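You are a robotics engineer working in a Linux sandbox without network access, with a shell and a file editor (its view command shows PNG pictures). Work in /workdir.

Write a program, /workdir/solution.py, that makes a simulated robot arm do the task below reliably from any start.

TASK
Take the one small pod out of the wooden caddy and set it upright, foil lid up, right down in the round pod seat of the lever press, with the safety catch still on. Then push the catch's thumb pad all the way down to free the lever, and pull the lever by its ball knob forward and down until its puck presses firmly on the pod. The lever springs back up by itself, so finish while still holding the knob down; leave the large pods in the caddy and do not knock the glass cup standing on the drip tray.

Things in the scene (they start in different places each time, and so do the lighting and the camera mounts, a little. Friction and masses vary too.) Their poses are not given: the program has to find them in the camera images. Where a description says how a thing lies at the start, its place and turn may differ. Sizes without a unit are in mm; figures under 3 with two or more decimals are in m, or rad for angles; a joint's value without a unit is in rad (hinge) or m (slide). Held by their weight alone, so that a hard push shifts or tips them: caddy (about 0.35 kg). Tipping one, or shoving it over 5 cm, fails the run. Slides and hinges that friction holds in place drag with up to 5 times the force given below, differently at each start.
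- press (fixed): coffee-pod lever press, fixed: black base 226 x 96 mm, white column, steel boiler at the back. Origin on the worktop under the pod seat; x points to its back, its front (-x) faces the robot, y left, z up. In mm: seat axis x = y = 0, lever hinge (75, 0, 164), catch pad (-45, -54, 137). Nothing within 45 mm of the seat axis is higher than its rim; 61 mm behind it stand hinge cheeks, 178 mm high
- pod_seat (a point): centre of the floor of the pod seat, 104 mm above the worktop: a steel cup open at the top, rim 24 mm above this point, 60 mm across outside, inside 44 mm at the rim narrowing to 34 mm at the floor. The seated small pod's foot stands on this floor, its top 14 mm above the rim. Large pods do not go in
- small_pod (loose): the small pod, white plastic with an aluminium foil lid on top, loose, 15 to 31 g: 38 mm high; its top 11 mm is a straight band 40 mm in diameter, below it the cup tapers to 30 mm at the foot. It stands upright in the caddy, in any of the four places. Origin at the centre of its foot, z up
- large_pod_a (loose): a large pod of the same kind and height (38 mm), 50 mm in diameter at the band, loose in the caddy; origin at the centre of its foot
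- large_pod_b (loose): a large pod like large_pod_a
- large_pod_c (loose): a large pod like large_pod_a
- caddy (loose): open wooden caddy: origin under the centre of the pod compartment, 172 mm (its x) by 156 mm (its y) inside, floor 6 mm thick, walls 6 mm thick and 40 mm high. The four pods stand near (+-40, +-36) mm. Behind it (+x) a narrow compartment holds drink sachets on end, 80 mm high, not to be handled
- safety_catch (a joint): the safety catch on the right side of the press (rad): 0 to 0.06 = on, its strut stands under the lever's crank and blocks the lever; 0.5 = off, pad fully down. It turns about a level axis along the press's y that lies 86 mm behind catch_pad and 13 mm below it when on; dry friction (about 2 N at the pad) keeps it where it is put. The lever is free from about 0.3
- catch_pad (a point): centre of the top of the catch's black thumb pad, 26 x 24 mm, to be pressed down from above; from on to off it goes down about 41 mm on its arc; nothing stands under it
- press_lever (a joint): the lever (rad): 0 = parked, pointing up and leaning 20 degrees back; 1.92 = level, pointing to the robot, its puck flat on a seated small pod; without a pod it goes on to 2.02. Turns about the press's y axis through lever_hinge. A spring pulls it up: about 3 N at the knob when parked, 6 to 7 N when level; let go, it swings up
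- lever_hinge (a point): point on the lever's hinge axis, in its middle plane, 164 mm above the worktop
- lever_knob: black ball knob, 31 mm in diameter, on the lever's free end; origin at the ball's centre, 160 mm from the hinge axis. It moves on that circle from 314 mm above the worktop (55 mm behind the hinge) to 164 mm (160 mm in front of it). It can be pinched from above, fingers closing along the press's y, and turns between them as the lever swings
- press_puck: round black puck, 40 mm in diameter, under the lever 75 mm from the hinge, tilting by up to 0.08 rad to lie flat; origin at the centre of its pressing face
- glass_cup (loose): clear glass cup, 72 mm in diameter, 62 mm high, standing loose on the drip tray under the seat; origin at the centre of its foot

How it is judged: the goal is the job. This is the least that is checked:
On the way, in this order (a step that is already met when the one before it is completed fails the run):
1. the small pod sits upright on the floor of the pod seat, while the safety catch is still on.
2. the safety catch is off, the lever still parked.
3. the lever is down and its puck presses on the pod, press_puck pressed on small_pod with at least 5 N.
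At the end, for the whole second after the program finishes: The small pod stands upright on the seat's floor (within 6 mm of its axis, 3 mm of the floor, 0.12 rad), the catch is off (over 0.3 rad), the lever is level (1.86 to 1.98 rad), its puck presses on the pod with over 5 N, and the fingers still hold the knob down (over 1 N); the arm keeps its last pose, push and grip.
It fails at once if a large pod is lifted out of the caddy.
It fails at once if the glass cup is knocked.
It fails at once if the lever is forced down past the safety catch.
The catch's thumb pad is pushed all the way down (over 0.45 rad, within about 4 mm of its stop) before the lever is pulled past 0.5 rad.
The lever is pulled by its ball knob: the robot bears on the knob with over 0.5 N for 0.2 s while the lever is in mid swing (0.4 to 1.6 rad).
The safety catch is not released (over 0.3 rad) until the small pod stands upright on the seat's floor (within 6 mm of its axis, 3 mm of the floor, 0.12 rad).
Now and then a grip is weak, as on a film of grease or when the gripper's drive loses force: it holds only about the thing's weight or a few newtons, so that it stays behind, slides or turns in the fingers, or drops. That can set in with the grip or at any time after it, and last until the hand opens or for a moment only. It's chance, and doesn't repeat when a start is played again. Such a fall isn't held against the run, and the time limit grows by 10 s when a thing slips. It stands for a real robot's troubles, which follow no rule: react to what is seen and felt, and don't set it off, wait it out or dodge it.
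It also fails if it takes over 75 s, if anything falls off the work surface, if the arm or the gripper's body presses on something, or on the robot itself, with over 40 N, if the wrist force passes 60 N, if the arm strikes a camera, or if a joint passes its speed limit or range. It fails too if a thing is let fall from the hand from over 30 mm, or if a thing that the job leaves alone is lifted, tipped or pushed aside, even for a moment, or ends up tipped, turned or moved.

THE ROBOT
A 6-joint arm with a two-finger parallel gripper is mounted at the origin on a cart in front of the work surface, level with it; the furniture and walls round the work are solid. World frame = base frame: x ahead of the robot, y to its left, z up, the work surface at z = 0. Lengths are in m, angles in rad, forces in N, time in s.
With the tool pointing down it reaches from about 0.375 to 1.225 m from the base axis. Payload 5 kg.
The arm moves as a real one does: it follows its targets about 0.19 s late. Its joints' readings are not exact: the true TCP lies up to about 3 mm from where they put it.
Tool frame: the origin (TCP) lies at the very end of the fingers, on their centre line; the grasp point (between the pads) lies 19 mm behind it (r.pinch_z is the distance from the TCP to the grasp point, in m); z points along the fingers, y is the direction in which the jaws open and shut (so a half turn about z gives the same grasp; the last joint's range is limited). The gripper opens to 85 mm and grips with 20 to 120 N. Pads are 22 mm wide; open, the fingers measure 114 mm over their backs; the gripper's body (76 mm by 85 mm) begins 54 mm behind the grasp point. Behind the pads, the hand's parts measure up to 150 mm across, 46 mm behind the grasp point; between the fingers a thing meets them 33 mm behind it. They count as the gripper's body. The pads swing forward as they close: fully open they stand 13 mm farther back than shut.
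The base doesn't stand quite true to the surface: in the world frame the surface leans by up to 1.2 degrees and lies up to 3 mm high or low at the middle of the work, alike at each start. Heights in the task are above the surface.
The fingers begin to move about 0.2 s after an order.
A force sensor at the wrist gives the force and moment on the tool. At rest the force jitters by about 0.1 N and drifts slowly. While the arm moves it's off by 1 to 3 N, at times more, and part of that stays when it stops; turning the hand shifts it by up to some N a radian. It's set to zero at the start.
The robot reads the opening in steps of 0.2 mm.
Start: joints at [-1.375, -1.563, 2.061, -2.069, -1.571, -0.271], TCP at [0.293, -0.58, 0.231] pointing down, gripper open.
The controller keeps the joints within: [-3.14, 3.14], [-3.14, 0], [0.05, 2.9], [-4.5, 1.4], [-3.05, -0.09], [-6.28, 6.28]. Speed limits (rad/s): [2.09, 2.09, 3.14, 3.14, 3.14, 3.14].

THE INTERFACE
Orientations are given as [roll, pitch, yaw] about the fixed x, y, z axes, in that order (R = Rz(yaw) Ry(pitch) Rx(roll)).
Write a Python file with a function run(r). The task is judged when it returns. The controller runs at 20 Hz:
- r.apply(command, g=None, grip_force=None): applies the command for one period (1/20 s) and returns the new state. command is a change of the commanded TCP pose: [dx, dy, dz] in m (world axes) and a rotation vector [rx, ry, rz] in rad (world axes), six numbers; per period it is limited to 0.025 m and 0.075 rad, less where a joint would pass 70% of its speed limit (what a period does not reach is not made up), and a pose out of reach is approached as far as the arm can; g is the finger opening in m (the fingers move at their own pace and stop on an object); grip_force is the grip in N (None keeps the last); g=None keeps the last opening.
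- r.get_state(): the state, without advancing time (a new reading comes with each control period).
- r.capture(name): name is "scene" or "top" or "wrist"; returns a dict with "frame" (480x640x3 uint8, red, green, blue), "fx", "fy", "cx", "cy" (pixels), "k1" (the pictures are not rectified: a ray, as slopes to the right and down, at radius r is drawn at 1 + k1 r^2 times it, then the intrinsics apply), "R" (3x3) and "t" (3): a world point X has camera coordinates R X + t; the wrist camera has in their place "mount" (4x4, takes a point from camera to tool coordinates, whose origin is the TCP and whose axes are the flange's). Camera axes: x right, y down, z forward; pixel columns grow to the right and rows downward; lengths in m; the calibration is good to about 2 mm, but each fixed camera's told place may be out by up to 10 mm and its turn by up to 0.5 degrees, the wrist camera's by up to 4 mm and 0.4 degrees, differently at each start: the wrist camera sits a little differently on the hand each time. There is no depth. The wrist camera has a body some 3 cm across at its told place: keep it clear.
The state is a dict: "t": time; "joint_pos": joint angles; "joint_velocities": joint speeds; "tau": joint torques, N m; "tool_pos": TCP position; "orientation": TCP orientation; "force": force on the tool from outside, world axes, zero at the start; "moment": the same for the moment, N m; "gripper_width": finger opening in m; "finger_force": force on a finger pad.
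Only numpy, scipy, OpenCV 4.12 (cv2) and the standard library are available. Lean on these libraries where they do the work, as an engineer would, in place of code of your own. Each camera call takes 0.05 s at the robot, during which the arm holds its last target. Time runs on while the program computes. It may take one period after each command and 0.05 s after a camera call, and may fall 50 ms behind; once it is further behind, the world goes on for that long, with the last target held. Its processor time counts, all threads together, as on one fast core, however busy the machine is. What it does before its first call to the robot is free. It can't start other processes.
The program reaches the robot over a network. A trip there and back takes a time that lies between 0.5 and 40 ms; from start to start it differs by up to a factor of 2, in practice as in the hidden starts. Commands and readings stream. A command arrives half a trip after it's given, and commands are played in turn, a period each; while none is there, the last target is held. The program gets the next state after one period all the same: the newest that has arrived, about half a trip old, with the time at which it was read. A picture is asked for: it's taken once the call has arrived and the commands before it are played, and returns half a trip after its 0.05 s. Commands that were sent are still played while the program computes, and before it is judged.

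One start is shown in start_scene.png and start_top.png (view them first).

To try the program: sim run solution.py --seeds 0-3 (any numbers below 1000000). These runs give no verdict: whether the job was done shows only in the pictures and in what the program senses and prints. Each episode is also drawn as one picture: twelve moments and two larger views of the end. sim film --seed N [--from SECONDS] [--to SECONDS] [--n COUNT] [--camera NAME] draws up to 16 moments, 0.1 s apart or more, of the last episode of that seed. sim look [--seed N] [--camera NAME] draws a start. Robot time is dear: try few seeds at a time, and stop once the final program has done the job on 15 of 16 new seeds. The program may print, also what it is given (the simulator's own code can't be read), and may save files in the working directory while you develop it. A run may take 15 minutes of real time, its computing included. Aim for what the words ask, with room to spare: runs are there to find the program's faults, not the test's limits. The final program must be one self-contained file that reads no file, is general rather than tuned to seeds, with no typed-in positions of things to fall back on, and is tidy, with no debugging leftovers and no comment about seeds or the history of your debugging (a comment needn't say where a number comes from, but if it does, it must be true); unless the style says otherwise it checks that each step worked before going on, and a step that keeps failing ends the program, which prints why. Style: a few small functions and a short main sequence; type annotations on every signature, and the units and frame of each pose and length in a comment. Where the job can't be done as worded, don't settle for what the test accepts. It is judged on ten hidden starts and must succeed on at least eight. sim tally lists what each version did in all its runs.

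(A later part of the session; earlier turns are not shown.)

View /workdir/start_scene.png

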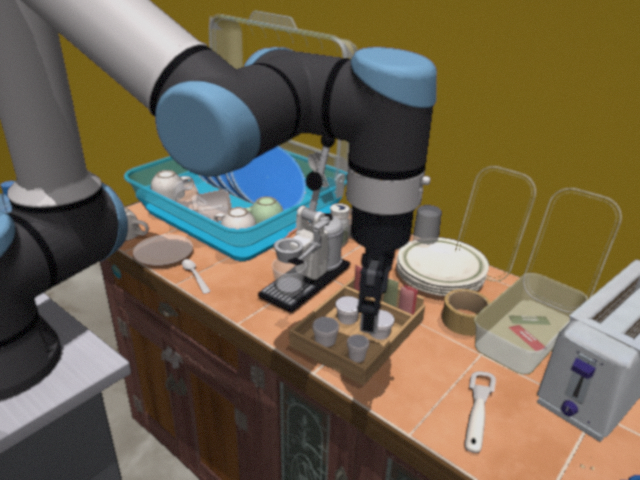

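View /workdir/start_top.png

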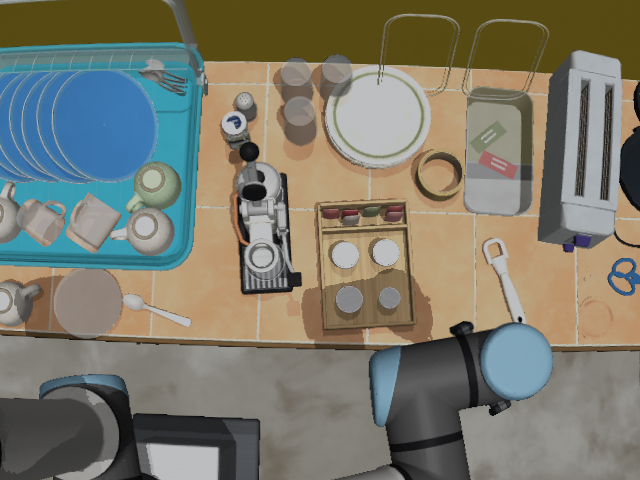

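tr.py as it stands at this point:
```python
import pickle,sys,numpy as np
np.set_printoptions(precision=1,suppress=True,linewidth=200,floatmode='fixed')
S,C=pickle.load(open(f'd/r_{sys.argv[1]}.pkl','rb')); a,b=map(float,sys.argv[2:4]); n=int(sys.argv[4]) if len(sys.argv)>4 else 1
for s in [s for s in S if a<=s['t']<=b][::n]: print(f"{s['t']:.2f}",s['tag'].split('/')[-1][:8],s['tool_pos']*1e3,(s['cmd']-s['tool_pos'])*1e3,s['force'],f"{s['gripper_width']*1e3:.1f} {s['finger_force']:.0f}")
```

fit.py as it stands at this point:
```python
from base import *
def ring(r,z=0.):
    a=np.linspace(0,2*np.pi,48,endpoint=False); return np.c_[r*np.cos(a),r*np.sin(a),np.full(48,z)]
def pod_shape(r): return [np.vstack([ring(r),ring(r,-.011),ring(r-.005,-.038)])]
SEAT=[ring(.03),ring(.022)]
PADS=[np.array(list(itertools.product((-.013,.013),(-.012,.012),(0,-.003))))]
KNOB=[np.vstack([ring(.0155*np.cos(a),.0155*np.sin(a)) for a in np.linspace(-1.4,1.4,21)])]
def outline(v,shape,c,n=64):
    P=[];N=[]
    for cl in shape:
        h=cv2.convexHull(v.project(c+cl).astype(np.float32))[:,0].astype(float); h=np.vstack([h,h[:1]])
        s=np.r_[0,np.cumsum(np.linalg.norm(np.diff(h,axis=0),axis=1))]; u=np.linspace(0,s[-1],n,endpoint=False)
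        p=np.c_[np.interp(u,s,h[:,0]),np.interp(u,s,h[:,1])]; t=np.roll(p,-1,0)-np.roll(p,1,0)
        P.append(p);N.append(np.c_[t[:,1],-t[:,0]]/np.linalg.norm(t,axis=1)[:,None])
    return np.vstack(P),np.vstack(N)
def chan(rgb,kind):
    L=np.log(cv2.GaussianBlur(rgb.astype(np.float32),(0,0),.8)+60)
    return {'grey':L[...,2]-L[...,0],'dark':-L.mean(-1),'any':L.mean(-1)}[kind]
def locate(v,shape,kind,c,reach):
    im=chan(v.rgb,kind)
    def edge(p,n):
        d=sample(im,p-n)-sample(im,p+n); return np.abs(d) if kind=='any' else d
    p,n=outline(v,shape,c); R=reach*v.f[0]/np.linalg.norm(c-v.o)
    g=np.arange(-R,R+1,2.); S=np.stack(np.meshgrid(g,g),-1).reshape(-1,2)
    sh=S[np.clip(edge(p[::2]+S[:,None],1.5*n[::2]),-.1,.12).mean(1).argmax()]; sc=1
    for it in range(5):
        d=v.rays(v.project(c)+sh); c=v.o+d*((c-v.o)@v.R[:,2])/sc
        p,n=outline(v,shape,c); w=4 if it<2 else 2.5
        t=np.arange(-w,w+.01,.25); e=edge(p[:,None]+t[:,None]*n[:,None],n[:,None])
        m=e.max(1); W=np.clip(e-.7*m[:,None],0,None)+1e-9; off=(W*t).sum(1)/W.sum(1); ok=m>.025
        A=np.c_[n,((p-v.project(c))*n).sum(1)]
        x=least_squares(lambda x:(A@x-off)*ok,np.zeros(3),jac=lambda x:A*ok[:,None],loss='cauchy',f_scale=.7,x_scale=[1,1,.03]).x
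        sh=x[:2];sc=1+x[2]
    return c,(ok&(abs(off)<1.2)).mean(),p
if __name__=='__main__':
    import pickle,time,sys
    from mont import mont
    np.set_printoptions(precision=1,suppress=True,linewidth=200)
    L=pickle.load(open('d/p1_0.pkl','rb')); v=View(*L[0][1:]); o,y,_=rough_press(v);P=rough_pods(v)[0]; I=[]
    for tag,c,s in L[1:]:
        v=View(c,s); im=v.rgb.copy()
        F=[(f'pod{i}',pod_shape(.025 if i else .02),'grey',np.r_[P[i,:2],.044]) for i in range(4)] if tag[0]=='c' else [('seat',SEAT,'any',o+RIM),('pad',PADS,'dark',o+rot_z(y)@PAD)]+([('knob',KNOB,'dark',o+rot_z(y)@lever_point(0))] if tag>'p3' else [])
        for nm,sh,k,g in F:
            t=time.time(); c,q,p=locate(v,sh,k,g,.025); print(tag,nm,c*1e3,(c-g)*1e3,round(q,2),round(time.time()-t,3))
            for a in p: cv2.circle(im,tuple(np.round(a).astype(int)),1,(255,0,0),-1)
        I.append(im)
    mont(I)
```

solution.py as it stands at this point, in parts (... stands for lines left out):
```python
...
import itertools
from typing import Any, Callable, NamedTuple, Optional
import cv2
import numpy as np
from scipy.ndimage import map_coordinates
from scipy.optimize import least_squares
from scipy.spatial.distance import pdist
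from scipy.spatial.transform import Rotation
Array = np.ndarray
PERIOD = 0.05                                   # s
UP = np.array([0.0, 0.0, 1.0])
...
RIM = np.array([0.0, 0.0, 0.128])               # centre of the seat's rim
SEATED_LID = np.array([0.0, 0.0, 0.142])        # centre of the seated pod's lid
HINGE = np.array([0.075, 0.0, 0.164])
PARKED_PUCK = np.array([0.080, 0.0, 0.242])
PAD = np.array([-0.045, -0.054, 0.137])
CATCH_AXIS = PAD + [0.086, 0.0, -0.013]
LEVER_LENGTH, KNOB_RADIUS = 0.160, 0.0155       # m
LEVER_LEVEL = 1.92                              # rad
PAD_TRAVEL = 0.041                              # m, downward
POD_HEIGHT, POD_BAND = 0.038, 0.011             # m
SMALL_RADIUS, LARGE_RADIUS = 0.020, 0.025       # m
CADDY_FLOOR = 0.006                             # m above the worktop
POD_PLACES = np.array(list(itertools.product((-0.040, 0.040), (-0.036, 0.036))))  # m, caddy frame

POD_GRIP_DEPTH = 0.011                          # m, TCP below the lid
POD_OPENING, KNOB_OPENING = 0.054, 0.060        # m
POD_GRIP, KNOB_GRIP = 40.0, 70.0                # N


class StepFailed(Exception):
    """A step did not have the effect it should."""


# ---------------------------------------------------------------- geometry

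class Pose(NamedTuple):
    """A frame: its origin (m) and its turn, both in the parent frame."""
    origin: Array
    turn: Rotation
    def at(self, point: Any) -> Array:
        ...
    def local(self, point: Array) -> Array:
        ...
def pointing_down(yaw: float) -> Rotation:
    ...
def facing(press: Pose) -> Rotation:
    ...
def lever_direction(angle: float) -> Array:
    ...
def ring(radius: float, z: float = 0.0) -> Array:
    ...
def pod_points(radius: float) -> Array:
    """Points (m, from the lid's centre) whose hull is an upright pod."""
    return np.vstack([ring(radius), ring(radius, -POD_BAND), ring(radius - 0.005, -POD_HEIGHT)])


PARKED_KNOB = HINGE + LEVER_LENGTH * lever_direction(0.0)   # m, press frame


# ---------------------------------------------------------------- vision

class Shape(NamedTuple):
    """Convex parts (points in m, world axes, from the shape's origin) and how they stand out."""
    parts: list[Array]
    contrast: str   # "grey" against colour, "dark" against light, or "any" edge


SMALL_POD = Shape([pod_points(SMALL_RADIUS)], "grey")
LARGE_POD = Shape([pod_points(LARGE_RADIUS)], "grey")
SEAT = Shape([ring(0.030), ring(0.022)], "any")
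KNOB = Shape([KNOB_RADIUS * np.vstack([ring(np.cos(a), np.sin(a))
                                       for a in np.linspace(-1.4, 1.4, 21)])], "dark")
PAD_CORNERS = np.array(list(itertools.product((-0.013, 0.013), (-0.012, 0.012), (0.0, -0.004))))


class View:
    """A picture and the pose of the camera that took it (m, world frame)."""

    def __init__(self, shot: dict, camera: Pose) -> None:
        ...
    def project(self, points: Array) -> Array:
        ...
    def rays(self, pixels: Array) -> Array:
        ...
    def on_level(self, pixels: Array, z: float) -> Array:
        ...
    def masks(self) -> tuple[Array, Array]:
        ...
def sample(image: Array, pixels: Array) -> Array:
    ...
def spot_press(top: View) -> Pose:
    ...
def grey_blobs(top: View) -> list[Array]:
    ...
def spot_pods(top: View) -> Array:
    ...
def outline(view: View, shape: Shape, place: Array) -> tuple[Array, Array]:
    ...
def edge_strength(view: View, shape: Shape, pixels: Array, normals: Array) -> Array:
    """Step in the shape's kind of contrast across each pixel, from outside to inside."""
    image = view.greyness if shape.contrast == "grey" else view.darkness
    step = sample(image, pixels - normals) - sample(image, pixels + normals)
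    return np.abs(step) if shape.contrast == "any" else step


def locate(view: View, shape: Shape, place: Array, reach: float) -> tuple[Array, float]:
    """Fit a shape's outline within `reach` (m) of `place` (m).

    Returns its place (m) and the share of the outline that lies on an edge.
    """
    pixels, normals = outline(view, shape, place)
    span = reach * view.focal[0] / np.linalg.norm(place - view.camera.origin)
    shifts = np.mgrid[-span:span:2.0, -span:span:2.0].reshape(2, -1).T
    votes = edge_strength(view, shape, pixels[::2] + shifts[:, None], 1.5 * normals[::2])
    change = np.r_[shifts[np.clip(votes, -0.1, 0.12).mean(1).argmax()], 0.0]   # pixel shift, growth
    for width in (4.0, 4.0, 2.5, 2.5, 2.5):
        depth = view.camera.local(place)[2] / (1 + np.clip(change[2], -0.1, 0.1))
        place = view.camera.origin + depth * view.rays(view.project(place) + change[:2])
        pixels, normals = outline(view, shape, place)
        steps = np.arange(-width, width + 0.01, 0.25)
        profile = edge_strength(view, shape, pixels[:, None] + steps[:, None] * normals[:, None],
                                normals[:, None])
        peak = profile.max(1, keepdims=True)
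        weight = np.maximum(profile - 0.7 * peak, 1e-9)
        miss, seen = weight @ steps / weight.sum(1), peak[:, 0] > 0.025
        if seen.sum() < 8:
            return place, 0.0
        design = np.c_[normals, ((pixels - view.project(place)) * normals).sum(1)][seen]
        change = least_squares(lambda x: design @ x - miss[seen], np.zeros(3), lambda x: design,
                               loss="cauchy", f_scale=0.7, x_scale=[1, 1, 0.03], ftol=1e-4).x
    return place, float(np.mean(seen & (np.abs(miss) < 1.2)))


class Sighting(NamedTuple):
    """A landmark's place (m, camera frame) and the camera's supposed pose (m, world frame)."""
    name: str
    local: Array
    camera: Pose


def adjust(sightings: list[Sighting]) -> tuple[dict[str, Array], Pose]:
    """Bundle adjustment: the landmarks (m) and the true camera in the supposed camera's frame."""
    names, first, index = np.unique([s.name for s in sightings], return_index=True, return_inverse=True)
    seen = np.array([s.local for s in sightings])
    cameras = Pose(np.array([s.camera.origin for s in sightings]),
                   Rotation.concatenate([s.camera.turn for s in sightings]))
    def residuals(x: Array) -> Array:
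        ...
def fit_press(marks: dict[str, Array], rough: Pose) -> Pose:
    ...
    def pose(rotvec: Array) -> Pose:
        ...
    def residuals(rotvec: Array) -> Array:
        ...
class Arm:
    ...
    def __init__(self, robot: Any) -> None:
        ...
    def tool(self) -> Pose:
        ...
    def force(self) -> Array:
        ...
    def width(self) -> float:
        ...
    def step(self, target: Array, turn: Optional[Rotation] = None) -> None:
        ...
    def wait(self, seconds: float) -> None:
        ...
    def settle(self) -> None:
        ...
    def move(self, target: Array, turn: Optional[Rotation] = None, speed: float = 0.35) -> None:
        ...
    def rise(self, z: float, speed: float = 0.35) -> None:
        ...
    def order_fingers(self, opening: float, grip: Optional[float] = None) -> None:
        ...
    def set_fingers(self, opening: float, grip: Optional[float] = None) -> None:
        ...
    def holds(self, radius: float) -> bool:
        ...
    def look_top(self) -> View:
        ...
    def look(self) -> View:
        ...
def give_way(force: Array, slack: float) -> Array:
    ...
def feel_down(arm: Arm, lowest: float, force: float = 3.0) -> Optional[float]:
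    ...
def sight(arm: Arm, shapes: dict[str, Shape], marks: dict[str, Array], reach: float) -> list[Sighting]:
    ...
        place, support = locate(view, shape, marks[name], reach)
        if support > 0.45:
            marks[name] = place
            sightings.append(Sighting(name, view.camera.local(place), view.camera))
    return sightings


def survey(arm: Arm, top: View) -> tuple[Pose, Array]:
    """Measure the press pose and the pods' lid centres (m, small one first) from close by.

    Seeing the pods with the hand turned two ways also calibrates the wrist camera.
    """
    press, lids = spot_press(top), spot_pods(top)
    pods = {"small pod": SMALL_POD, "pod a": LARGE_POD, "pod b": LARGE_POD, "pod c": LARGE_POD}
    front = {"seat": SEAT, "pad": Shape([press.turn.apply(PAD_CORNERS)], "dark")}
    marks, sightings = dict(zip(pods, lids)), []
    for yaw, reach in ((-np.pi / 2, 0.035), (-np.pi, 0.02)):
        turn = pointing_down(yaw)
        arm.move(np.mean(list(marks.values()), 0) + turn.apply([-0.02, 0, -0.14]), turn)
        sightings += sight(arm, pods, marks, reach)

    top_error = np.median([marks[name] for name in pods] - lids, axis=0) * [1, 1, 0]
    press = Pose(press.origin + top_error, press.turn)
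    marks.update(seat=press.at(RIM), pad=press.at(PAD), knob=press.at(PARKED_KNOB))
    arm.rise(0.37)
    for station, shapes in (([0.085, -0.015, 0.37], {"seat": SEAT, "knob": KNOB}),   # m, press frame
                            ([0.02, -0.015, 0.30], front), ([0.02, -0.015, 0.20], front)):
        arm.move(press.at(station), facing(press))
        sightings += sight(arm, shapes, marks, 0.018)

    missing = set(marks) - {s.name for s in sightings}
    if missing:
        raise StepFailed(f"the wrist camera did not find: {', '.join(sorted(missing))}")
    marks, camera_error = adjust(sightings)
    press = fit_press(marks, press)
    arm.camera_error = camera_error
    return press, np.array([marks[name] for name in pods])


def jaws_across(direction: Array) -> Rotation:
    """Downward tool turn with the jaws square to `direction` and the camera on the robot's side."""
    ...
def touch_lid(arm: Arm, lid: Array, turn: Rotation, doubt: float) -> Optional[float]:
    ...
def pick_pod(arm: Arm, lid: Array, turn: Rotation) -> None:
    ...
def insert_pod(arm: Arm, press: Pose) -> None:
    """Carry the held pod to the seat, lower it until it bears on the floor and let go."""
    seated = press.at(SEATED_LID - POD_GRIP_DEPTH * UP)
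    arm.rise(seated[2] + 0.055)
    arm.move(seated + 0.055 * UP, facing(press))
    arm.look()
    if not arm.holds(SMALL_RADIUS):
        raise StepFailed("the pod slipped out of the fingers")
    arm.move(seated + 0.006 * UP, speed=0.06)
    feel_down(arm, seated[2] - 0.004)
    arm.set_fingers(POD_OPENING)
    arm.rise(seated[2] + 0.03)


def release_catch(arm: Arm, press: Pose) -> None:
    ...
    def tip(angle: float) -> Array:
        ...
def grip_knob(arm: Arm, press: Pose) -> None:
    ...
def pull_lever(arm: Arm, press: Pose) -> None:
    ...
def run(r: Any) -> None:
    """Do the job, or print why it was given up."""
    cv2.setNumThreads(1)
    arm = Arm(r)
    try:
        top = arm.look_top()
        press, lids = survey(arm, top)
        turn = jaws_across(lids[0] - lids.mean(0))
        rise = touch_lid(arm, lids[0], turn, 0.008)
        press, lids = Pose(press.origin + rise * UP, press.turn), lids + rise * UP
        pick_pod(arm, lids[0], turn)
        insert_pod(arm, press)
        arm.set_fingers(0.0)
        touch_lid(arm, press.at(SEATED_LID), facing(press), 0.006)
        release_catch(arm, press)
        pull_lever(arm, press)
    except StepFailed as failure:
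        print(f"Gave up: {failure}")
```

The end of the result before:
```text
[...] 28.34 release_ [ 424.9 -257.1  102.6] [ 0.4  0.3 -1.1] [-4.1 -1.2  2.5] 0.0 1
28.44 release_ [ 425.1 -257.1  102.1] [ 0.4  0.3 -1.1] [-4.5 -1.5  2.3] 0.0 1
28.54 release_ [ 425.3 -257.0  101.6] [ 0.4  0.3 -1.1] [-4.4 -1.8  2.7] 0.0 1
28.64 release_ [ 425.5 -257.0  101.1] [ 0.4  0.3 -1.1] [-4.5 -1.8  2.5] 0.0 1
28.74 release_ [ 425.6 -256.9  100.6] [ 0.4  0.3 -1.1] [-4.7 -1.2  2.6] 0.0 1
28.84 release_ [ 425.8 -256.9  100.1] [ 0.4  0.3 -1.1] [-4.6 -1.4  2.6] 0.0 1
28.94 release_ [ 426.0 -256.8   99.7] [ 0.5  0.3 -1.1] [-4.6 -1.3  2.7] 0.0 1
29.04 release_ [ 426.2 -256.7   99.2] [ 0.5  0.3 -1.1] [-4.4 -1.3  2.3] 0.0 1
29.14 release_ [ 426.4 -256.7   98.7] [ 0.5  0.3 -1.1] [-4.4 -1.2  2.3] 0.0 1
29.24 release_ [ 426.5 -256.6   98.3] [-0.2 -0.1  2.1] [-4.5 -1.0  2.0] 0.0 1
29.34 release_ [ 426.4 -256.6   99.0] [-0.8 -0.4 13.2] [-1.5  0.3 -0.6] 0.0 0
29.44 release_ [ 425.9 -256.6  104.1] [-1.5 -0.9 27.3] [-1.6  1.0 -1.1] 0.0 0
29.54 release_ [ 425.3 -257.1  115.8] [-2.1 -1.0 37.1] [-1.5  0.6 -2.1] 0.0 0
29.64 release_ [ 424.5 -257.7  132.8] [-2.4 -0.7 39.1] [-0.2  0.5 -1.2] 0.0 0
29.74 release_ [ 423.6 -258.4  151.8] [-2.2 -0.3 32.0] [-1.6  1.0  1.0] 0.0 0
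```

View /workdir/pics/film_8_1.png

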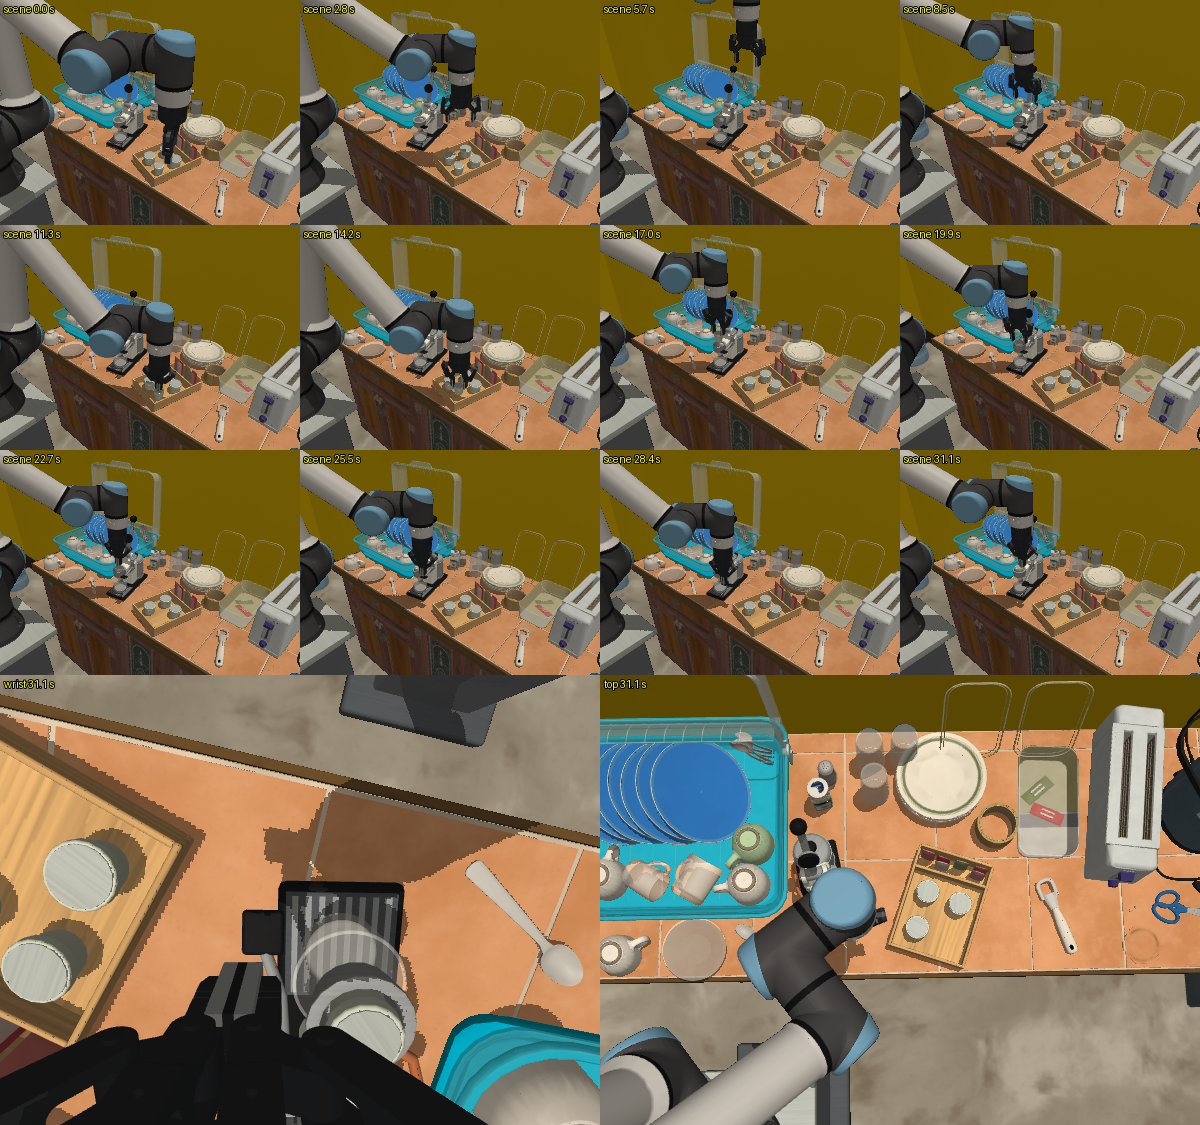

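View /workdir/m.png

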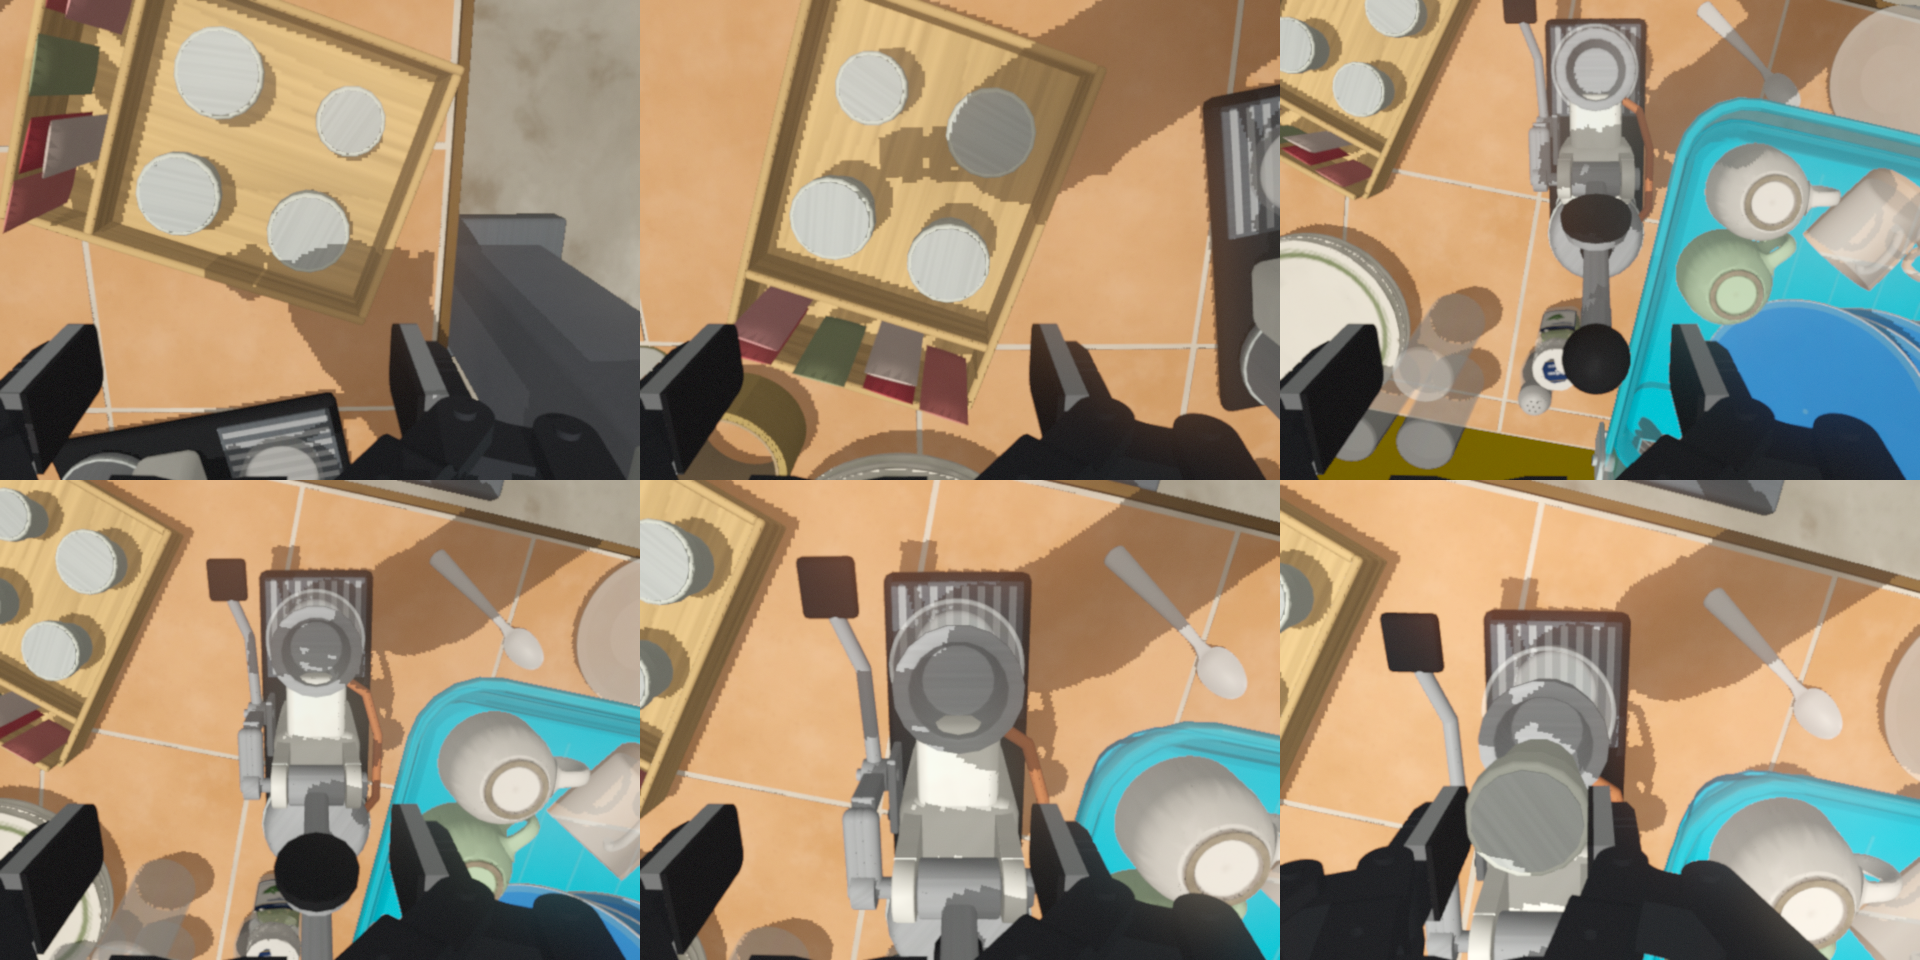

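```bash
cd /workdir; python3 tr.py 0 15.1 15.8; cat > ed.py <<'E'
import re
def rd(): return open('solution.py').read()
def wr(s): open('solution.py','w').write(s)
def sub(a,b):
    s=rd(); assert s.count(a)==1,(s.count(a),a); wr(s.replace(a,b))
def fn(name,new):
    s=rd(); m=re.search(rf'^(def|class) {name}\b.*?(?=\n\n\n|\Z)',s,re.S|re.M); assert m,name
    new=new.strip('\n'); e=m.end()+(3 if not new else 0)
    wr((s[:m.start()]+new+s[e:]).rstrip('\n')+'\n')
E
cat > e1.py <<'E'
from ed import *
fn('locate','''
def locate(view: View, shape: Shape, place: Array, reach: float) -> tuple[Array, float]:
    """Fit a shape's outline within `reach` (m) of `place` (m), keeping its height.

    Returns its place (m) and the share of the outline that lies on an edge.
    """
    pixels, normals = outline(view, shape, place)
    span = reach * view.focal[0] / np.linalg.norm(place - view.camera.origin)
    shifts = np.mgrid[-span:span:2.0, -span:span:2.0].reshape(2, -1).T
    votes = edge_strength(view, shape, pixels[::2] + shifts[:, None], 1.5 * normals[::2])
    shift = shifts[np.clip(votes, -0.1, 0.12).mean(1).argmax()]
    place = view.on_level(view.project(place) + shift, place[2])
    for width in (3.5, 2.5, 2.5):   # pixels searched to either side of the outline
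        pixels, normals = outline(view, shape, place)
        steps = np.arange(-width, width + 0.01, 0.25)
        profile = edge_strength(view, shape, pixels[:, None] + steps[:, None] * normals[:, None],
                                normals[:, None])
        peak = profile.max(1)
        weight = np.maximum(profile - 0.7 * peak[:, None], 1e-9)
        seen = (peak > 0.015) & (peak > profile[:, [0, -1]].max(1))
        if seen.sum() < 8:
            return place, 0.0
        miss = (weight @ steps / weight.sum(1))[seen]
        design = np.insert(normals[seen], 2, 1.0, axis=1)   # unknowns: shift and growth, pixels
        fit = least_squares(lambda x: design @ x - miss, np.zeros(3), lambda x: design,
                            loss="cauchy", f_scale=0.7, ftol=1e-4)
        place = view.on_level(view.project(place) + fit.x[:2], place[2])
    return place, float(np.sum(np.abs(fit.fun) < 1.2) / len(pixels))
''')
fn('Sighting','''
class Sighting(NamedTuple):
    """A landmark's number, its bearing (x/z, y/z, camera frame) and the camera's told pose (m)."""
    mark: int
    bearing: Array
    camera: Pose
''')
fn('adjust','''
def landmarks(press: Pose, lids: Array) -> Array:
    """The four lid centres, then the seat's rim, the catch pad and the knob (m)."""
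    return np.vstack([lids, press.at([RIM, PAD, PARKED_KNOB])])


def adjust(sightings: list[Sighting], press: Pose, lids: Array) -> tuple[Pose, Array, Pose]:
    """Bundle adjustment: refine the press pose and the lid centres (m).

    Also returns the wrist camera's true pose in its told frame (m).
    """
    marks, bearings, poses = zip(*sightings)
    cameras = Pose(np.array([p.origin for p in poses]), Rotation.concatenate([p.turn for p in poses]))
    start = np.vstack([np.zeros((2, 3)), press.origin, press.turn.as_rotvec(), lids])
    doubt = np.array([[0.003] * 3, [0.005] * 3, [0.1, 0.1, 0.004], [0.012, 0.012, 0.5]]
                     + [[0.1, 0.1, 0.006]] * len(lids))   # m and rad, rows as in `start`

    def unpack(x: Array) -> tuple[Pose, Array, Pose]:
        rows = start + doubt * x.reshape(-1, 3)
        return (Pose(rows[2], Rotation.from_rotvec(rows[3])), rows[4:],
                Pose(rows[0], Rotation.from_rotvec(rows[1])))

    def residuals(x: Array) -> Array:
        new_press, new_lids, error = unpack(x)
        local = error.local(cameras.local(landmarks(new_press, new_lids)[list(marks)]))
        return np.r_[(local[:, :2] / local[:, 2:] - bearings).ravel() / 0.0015, x]

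    fit = least_squares(residuals, np.zeros(start.size))
    return unpack(least_squares(residuals, fit.x, loss="soft_l1", ftol=1e-4).x)
''')
fn('fit_press','')
E
python3 e1.py; cat > t1.py <<'E'
from solution import *
import pickle,time
np.set_printoptions(precision=2,suppress=True,linewidth=200)
def mk(c,s):
    if 'R' in c: return View(c,Pose(-c['R'].T@c['t'],Rotation.from_matrix(c['R'].T)))
    T=Pose(s['tool_pos'],Rotation.from_euler('xyz',s['orientation'])); return View(c,Pose(T.at(c['mount'][:3,3]),T.turn*Rotation.from_matrix(c['mount'][:3,:3])))
if __name__=='__main__':
  A=[(mk(c,s)) for t,c,s in pickle.load(open('d/p1_0.pkl','rb'))]
  B=[mk(c[1],c[2]) for c in pickle.load(open('d/r_0.pkl','rb'))[1]]
  press,lids=spot_press(A[0]),spot_pods(A[0]); M=landmarks(press,lids)+[.01,-.014,0]
  sh=[SMALL_POD]+[LARGE_POD]*3+[SEAT,Shape([press.turn.apply(PAD_CORNERS)],'dark'),KNOB]
  P=[0,1,2,3]
  a=list(zip(A[1:],[P,P,[0,3],[0],[4,5],[4,5],[4,5],[4,5],[4,6],[4,5,6],[4,5,6]])); b=list(zip(B[1:],[P,P,[4,6],[4,5],[4,5]]))
  for L in (a+b,b):
    S=[];Q=[]
    for v,ks in L:
        for k in ks:
            p,q=locate(v,sh[k],M[k],.018); l=v.camera.local(p); S.append(Sighting(k,l[:2]/l[2],v.camera));Q.append(q)
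    t=time.time();p,l,e=adjust(S,press,lids); print(time.time()-t,landmarks(p,l)*1e3,p.turn.as_rotvec()*1e3,e.origin*1e3,e.turn.as_rotvec()*1e3)
    for s,q in zip(S,Q):
        x=e.local(s.camera.local(landmarks(p,l)[s.mark]))
        if s.mark in(0,4,5,6): print(s.mark,round(q,2),(x[:2]-s.bearing*x[2])*1e3)
E
python3 t1.py
```

```text
15.12 insert_p [ 422.4 -413.6  195.1] [ 8.8 51.9  0.3] [-2.2 -0.9 -0.4] 37.8 40
15.17 insert_p [ 424.6 -402.1  195.3] [ 9.5 56.5  0.1] [-2.0 -1.3 -0.7] 37.8 40
15.22 insert_p [ 427.0 -389.3  195.4] [10.0 60.1 -0.0] [-3.0 -0.8 -1.8] 37.8 40
15.27 insert_p [ 429.6 -375.4  195.5] [10.3 62.7 -0.1] [-2.0  1.5 -0.1] 37.8 40
15.32 insert_p [ 432.3 -360.7  195.5] [10.5 64.4 -0.2] [-1.9  1.1 -2.1] 37.8 40
15.37 insert_p [ 435.1 -345.3  195.6] [10.5 65.0 -0.2] [-0.3 -2.0 -0.5] 37.8 40
15.42 insert_p [ 438.0 -329.5  195.6] [10.3 64.7 -0.2] [-0.3 -0.9  1.9] 38.9 14
15.47 insert_p [ 440.9 -313.6  195.6] [10.0 63.3 -0.2] [-2.4 -0.3 -0.3] 39.4 3
15.52 insert_p [ 443.7 -297.8  195.6] [ 9.5 60.9 -0.2] [-1.8  2.1  1.1] 39.4 1
15.57 insert_p [ 446.4 -282.4  195.6] [ 8.9 57.5 -0.2] [-2.3  0.9 -0.5] 37.3 40
15.62 insert_p [ 449.0 -267.6  195.6] [ 8.2 53.1 -0.2] [-2.2  0.6 -0.2] 37.3 40
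15.67 insert_p [ 451.3 -253.6  195.5] [ 7.3 47.6 -0.2] [-2.6  1.6 -1.9] 37.3 40
15.72 insert_p [ 453.6 -240.8  195.6] [ 6.2 41.2 -0.2] [-1.8  1.7 -1.1] 37.3 40
15.77 insert_p [ 455.4 -229.3  195.5] [ 5.1 33.7 -0.1] [-1.2  2.5 -2.8] 37.3 40
0.016727685928344727 [[ 416.7  -447.33   41.75]
 [ 517.68 -405.89   44.45]
 [ 490.06 -473.9    42.93]
 [ 441.16 -381.72   42.68]
 [ 462.72 -194.33  129.35]
 [ 428.32 -255.72  137.68]
 [ 587.65 -171.02  317.52]] [  1.91 -14.1  185.28] [ 2.77 -1.77 -0.77] [ 1.29 -0.39  5.51]
0 1.0 [0.08 0.06]
0 1.0 [0.02 0.  ]
0 0.98 [0.03 0.17]
0 0.61 [-0.01 -0.04]
4 0.75 [-0.09 -0.4 ]
5 0.61 [0.19 1.17]
4 0.59 [0.27 0.03]
5 0.42 [-0.63 -0.1 ]
4 0.7 [ 0.47 -0.08]
5 0.38 [-0.47  1.56]
4 0.83 [ 0.24 -0.14]
5 0.88 [-0.12 -0.13]
4 0.82 [0.18 0.12]
6 1.0 [ 0.25 -0.5 ]
4 0.79 [-0.25 -0.15]
5 0.92 [1.12 0.86]
6 1.0 [ 0.02 -0.28]
4 0.71 [-0.31 -0.19]
5 0.95 [-0.65  1.44]
6 1.0 [-0.04 -0.11]
0 1.0 [ 0.1  -0.07]
0 1.0 [-0.05  0.  ]
4 0.69 [-0.36  0.14]
6 1.0 [-0.21 -0.59]
4 0.7 [0.07 0.28]
5 0.86 [ 0.13 -0.02]
4 0.66 [-0.12  0.31]
5 0.66 [-0.06 -0.  ]
0.011616945266723633 [[ 417.15 -447.31   43.05]
 [ 517.2  -405.62   45.63]
 [ 490.15 -473.34   44.06]
 [ 441.09 -382.15   44.75]
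 [ 462.74 -194.32  128.  ]
 [ 428.9  -255.97  136.73]
 [ 589.71 -170.08  314.67]] [  3.04  -2.31 192.67] [ 2.18 -1.74 -0.08] [1.37 2.13 0.25]
0 1.0 [0.01 0.01]
0 1.0 [-0.01  0.01]
4 0.69 [-0.06 -0.  ]
6 1.0 [0.01 0.02]
4 0.7 [0.05 0.  ]
5 0.86 [ 0.08 -0.  ]
4 0.66 [-0.05 -0.03]
5 0.66 [-0.01  0.  ]
```

```bash
cd /workdir; cat > t2.py <<'E'
from t1 import *
A=[(mk(c,s)) for t,c,s in pickle.load(open('d/p1_0.pkl','rb'))]
for a,b in ((.013,.012),(.012,.013)):
 for th in (0,.002,.004):
  for tilt in (-.15,0,.15):
    sh=Shape([Rotation.from_euler('yz',[tilt,.19]).apply(list(itertools.product((-a,a),(-b,b),(0,-th))))],'dark')
    print(a,th,tilt,np.array([locate(A[i],sh,np.array([.431,-.257,.137]),.012)[1] for i in (5,6,7,8,10,11)]))
E
python3 t2.py
```

```text
0.013 0 -0.15 [0.61 0.38 0.31 0.75 0.73 0.73]
0.013 0 0 [0.67 0.41 0.39 0.88 0.95 0.89]
0.013 0 0.15 [0.91 0.8  0.67 0.97 0.94 0.94]
0.013 0.002 -0.15 [0.61 0.41 0.33 0.75 0.83 0.75]
0.013 0.002 0 [0.59 0.41 0.42 0.88 0.95 0.97]
0.013 0.002 0.15 [0.88 0.73 0.55 0.95 0.91 0.94]
0.013 0.004 -0.15 [0.56 0.34 0.33 0.81 0.97 0.84]
0.013 0.004 0 [0.59 0.42 0.41 0.89 0.91 0.95]
0.013 0.004 0.15 [0.7  0.44 0.38 0.89 0.91 0.89]
0.012 0 -0.15 [0.66 0.55 0.52 0.67 0.56 0.61]
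0.012 0 0 [0.66 0.48 0.58 0.7  0.66 0.56]
0.012 0 0.15 [0.67 0.61 0.61 0.7  0.64 0.64]
0.012 0.002 -0.15 [0.67 0.52 0.53 0.67 0.66 0.64]
0.012 0.002 0 [0.69 0.48 0.5  0.7  0.64 0.69]
0.012 0.002 0.15 [0.67 0.62 0.58 0.69 0.66 0.62]
0.012 0.004 -0.15 [0.67 0.45 0.53 0.59 0.66 0.69]
0.012 0.004 0 [0.62 0.5  0.52 0.69 0.66 0.69]
0.012 0.004 0.15 [0.66 0.59 0.58 0.69 0.66 0.64]
```

```bash
cd /workdir; cat > e2.py <<'E'
from ed import *
sub('''PAD_CORNERS = np.array(list(itertools.product((-0.013, 0.013), (-0.012, 0.012), (0.0, -0.004))))''',
'''# m, press axes; the pad's front edge is raised while the catch is on
PAD_CORNERS = Rotation.from_euler("y", 0.2).apply(
    list(itertools.product((-0.013, 0.013), (-0.012, 0.012), (0.0, -0.002))))''')
sub('POD_GRIP_DEPTH = 0.011 ','POD_GRIP_DEPTH = 0.013 ')
fn('feel_down','''
def feel_down(arm: Arm, lowest: float, speed: float) -> Optional[float]:
    """Creep down at `speed` (m/s), yielding sideways, until something bears on the tool.

    Returns the TCP's height (m) then, or None if it reached `lowest` (m) first.
    """
    while arm.tool.origin[2] > lowest and arm.target[2] > lowest - 0.005:
        if arm.force[2] > 2.5:
            height = arm.tool.origin[2]
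            arm.step(np.r_[arm.target[:2], height + 0.0003])
            return height
        arm.step(arm.target + np.r_[give_way(arm.force[:2], 1.0), -speed * PERIOD])
    return None
''')
fn('sight','''
def sight(arm: Arm, shapes: dict[int, Shape], marks: Array, reach: float) -> list[Sighting]:
    """Find shapes within `reach` (m) of their `marks` (m) with the wrist camera; updates `marks`."""
    view, sightings = arm.look(), []
    for mark, shape in shapes.items():
        place, support = locate(view, shape, marks[mark], reach)
        if support > MIN_SUPPORT:
            marks[mark], local = place, view.camera.local(place)
            sightings.append(Sighting(mark, local[:2] / local[2], view.camera))
    return sightings
''')
sub('''# N


class Step''','''# N
MIN_SUPPORT = 0.45                              # share of an outline that must lie on edges


class Step''')
fn('survey','''
def survey(arm: Arm, top: View) -> tuple[Pose, Array]:
    """Measure the press pose and the pods' lid centres (m, small one first) from close by.

    Seeing the pods with the hand turned two ways also calibrates the wrist camera.
    """
    press, lids = spot_press(top), spot_pods(top)
    pods = {0: SMALL_POD, 1: LARGE_POD, 2: LARGE_POD, 3: LARGE_POD}
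    seat, pad, knob = {4: SEAT}, {5: Shape([press.turn.apply(PAD_CORNERS)], "dark")}, {6: KNOB}
    marks, sightings = landmarks(press, lids), []
    for yaw, reach in ((-np.pi / 2, 0.035), (-np.pi, 0.02)):
        turn = pointing_down(yaw)
        arm.move(marks[:4].mean(0) + turn.apply([-0.02, 0, -0.14]), turn)
        sightings += sight(arm, pods, marks, reach)

    top_error = np.median(marks[:4] - lids, axis=0)
    press = Pose(press.origin + top_error, press.turn)
    marks[4:] += top_error
    arm.rise(0.37)
    for station, shapes in (([0.085, -0.015, 0.37], seat | knob),   # TCP: m, press frame
                            ([0.0, -0.06, 0.25], seat | pad), ([0.0, 0.015, 0.19], seat | pad)):
        arm.move(press.at(station), facing(press))
        sightings += sight(arm, shapes, marks, 0.015)

    if len({sighting.mark for sighting in sightings}) < len(marks):
        raise StepFailed("the wrist camera did not find all the pods and parts of the press")
    press, lids, arm.camera_error = adjust(sightings, press, marks[:4])
    return press, lids
''')
fn('touch_lid','''
def touch(arm: Arm, point: Array, turn: Rotation, doubt: float) -> float:
    """Feel with shut fingers for a surface within `doubt` (m) of `point` (m); how much higher it is (m)."""
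    arm.order_fingers(0.0)
    arm.move(np.r_[point[:2], arm.target[2]], turn)
    arm.move(point + doubt * UP)
    arm.settle()
    height = feel_down(arm, point[2] - doubt, 0.005)
    arm.move(arm.target + 0.006 * UP)
    if height is None:
        raise StepFailed("nothing was felt where a surface was expected")
    return height - point[2]
''')
sub('''    arm.move(seated + 0.006 * UP, speed=0.06)
    feel_down(arm, seated[2] - 0.004)''','''    arm.move(seated + POD_GRIP_DEPTH * UP, speed=0.06)
    feel_down(arm, seated[2] - 0.002, 0.007)''')
sub('''        rise = touch_lid(arm, lids[0], turn, 0.008)
        press, lids = Pose(press.origin + rise * UP, press.turn), lids + rise * UP
''','''        press = Pose(press.origin + UP * touch(arm, press.at(RIM + [0, 0.026, 0]), facing(press), 0.007), press.turn)
        arm.rise(0.17)
        lids += UP * touch(arm, lids[0], turn, 0.007)
''')
sub('''        arm.set_fingers(0.0)
        touch_lid(''','''        touch(''')
E
python3 e2.py; sed -i 's/touch_lid/touch/' hook.py; cat solution.py hook.py > dev.py; sim run dev.py --seeds 1-2; cat d/r_[12].txt
```

```text
seed 1: ran (34.43 s, 0.06 s of it while the program computed)
  peaks (forces smoothed over 0.04 s; joint_speed as a share of its limit): {'wrist_N': 23.83, 'joint_speed': 0.4}
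  printed:
    Gave up: no stop felt at the end of the catch's travel (46 mm down)
    record 1
seed 2: ran (37.68 s, 0.05 s of it while the program computed)
  peaks (forces smoothed over 0.04 s; joint_speed as a share of its limit): {'wrist_N': 29.24, 'joint_speed': 0.4}
  printed:
    Gave up: the fingers did not close on the knob
    record 2
seed 1 drawn, picture: /workdir/pics/film_10_1.png
seed 2 drawn, picture: /workdir/pics/film_10_2.png
2 run
0.1 /survey/spot_press Pose([ 454.5128 -184.0058    0.    ],[0.  0.  0.2])
1.8 /survey/locate [ 0.4201 -0.4452  0.044 ] 1.0000
1.8 /survey/locate [ 0.5207 -0.403   0.044 ] 0.9844
1.8 /survey/locate [ 0.493  -0.4712  0.044 ] 1.0000
1.8 /survey/locate [ 0.4441 -0.3796  0.044 ] 0.9844
4.1 /survey/locate [ 0.4192 -0.45    0.044 ] 1.0000
4.1 /survey/locate [ 0.5202 -0.4085  0.044 ] 1.0000
4.1 /survey/locate [ 0.4924 -0.4763  0.044 ] 1.0000
4.1 /survey/locate [ 0.4432 -0.3849  0.044 ] 1.0000
6.6 /survey/locate [ 0.4655 -0.1967  0.128 ] 0.7266
6.6 /survey/locate [ 0.5927 -0.1721  0.3143] 1.0000
8.0 /survey/locate [ 0.4651 -0.1965  0.128 ] 0.7500
8.0 /survey/locate [ 0.4313 -0.2587  0.137 ] 0.8438
9.1 /survey/locate [ 0.4661 -0.1966  0.128 ] 0.6797
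9.1 /survey/locate [ 0.4313 -0.2571  0.137 ] 0.8281
9.1 /survey/adjust Pose([ 463.3652 -194.5511   -0.7163],[-0.0037 -0.0018  0.1818]) [[ 0.417  -0.4471  0.043 ] [ 0.5173 -0.4057  0.0458] [ 0.49   -0.4734  0.0443] [ 0.4412 -0.382   0.0448]] Pose([ 2.701  -2.3764 -0.5203],[-0.0012  0.0002  0.0028])
9.1 /survey Pose([ 463.3652 -194.5511   -0.7163],[-0.0037 -0.0018  0.1818]) [[ 0.417  -0.4471  0.043 ] [ 0.5173 -0.4057  0.0458] [ 0.49   -0.4734  0.0443] [ 0.4412 -0.382   0.0448]]
11.5 /touch/feel_down 0.1300
11.7 /touch 0.0029
16.3 /touch/feel_down 0.0424
16.5 /touch -0.0006
18.4 /pick_pod None
24.0 /insert_pod/feel_down 0.1313
24.9 /insert_pod None
27.1 /touch/feel_down 0.1439
27.3 /touch -0.0002
33.1 /release_catch FAILED no stop felt at the end of the catch's travel (46 mm down)
0.1 /survey/spot_press Pose([ 459.2131 -194.1857    0.    ],[-0.   -0.   -0.14])
1.9 /survey/locate [ 0.4198 -0.3662  0.044 ] 1.0000
1.9 /survey/locate [ 0.4208 -0.4375  0.044 ] 1.0000
1.9 /survey/locate [ 0.4984 -0.3639  0.044 ] 1.0000
1.9 /survey/locate [ 0.5016 -0.437   0.044 ] 1.0000
4.2 /survey/locate [ 0.4238 -0.3683  0.044 ] 1.0000
4.2 /survey/locate [ 0.4246 -0.439   0.044 ] 1.0000
4.2 /survey/locate [ 0.5029 -0.3659  0.044 ] 0.9688
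4.2 /survey/locate [ 0.5059 -0.4388  0.044 ] 0.9844
6.6 /survey/locate [ 0.4543 -0.1977  0.128 ] 0.8438
6.6 /survey/locate [ 0.5821 -0.2163  0.3143] 1.0000
7.9 /survey/locate [ 0.4541 -0.1985  0.128 ] 0.8203
7.9 /survey/locate [ 0.4041 -0.2456  0.137 ] 0.7031
9.1 /survey/locate [ 0.4544 -0.1985  0.128 ] 0.5703
9.1 /survey/locate [ 0.4028 -0.2454  0.137 ] 0.7344
9.1 /survey/adjust Pose([ 452.1666 -198.5837   -1.1416],[ 0.0037 -0.0038 -0.1324]) [[ 0.4209 -0.3695  0.0449] [ 0.4219 -0.4404  0.0429] [ 0.4994 -0.3671  0.0455] [ 0.5027 -0.4399  0.0448]] Pose([-0.2863 -3.2815 -0.8153],[-0.0018 -0.0029 -0.0017])
9.1 /survey Pose([ 452.1666 -198.5837   -1.1416],[ 0.0037 -0.0038 -0.1324]) [[ 0.4209 -0.3695  0.0449] [ 0.4219 -0.4404  0.0429] [ 0.4994 -0.3671  0.0455] [ 0.5027 -0.4399  0.0448]]
11.3 /touch/feel_down 0.1299
11.5 /touch 0.0029
16.0 /touch/feel_down 0.0433
16.2 /touch -0.0017
18.1 /pick_pod None
23.3 /insert_pod/feel_down 0.1315
24.2 /insert_pod None
26.5 /touch/feel_down 0.1436
26.7 /touch -0.0002
32.3 /release_catch None
34.6 /pull_lever/grip_knob/locate [ 0.5779 -0.2168  0.3166] 1.0000
36.4 /pull_lever/grip_knob FAILED the fingers did not close on the knob
36.4 /pull_lever FAILED the fingers did not close on the knob
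```

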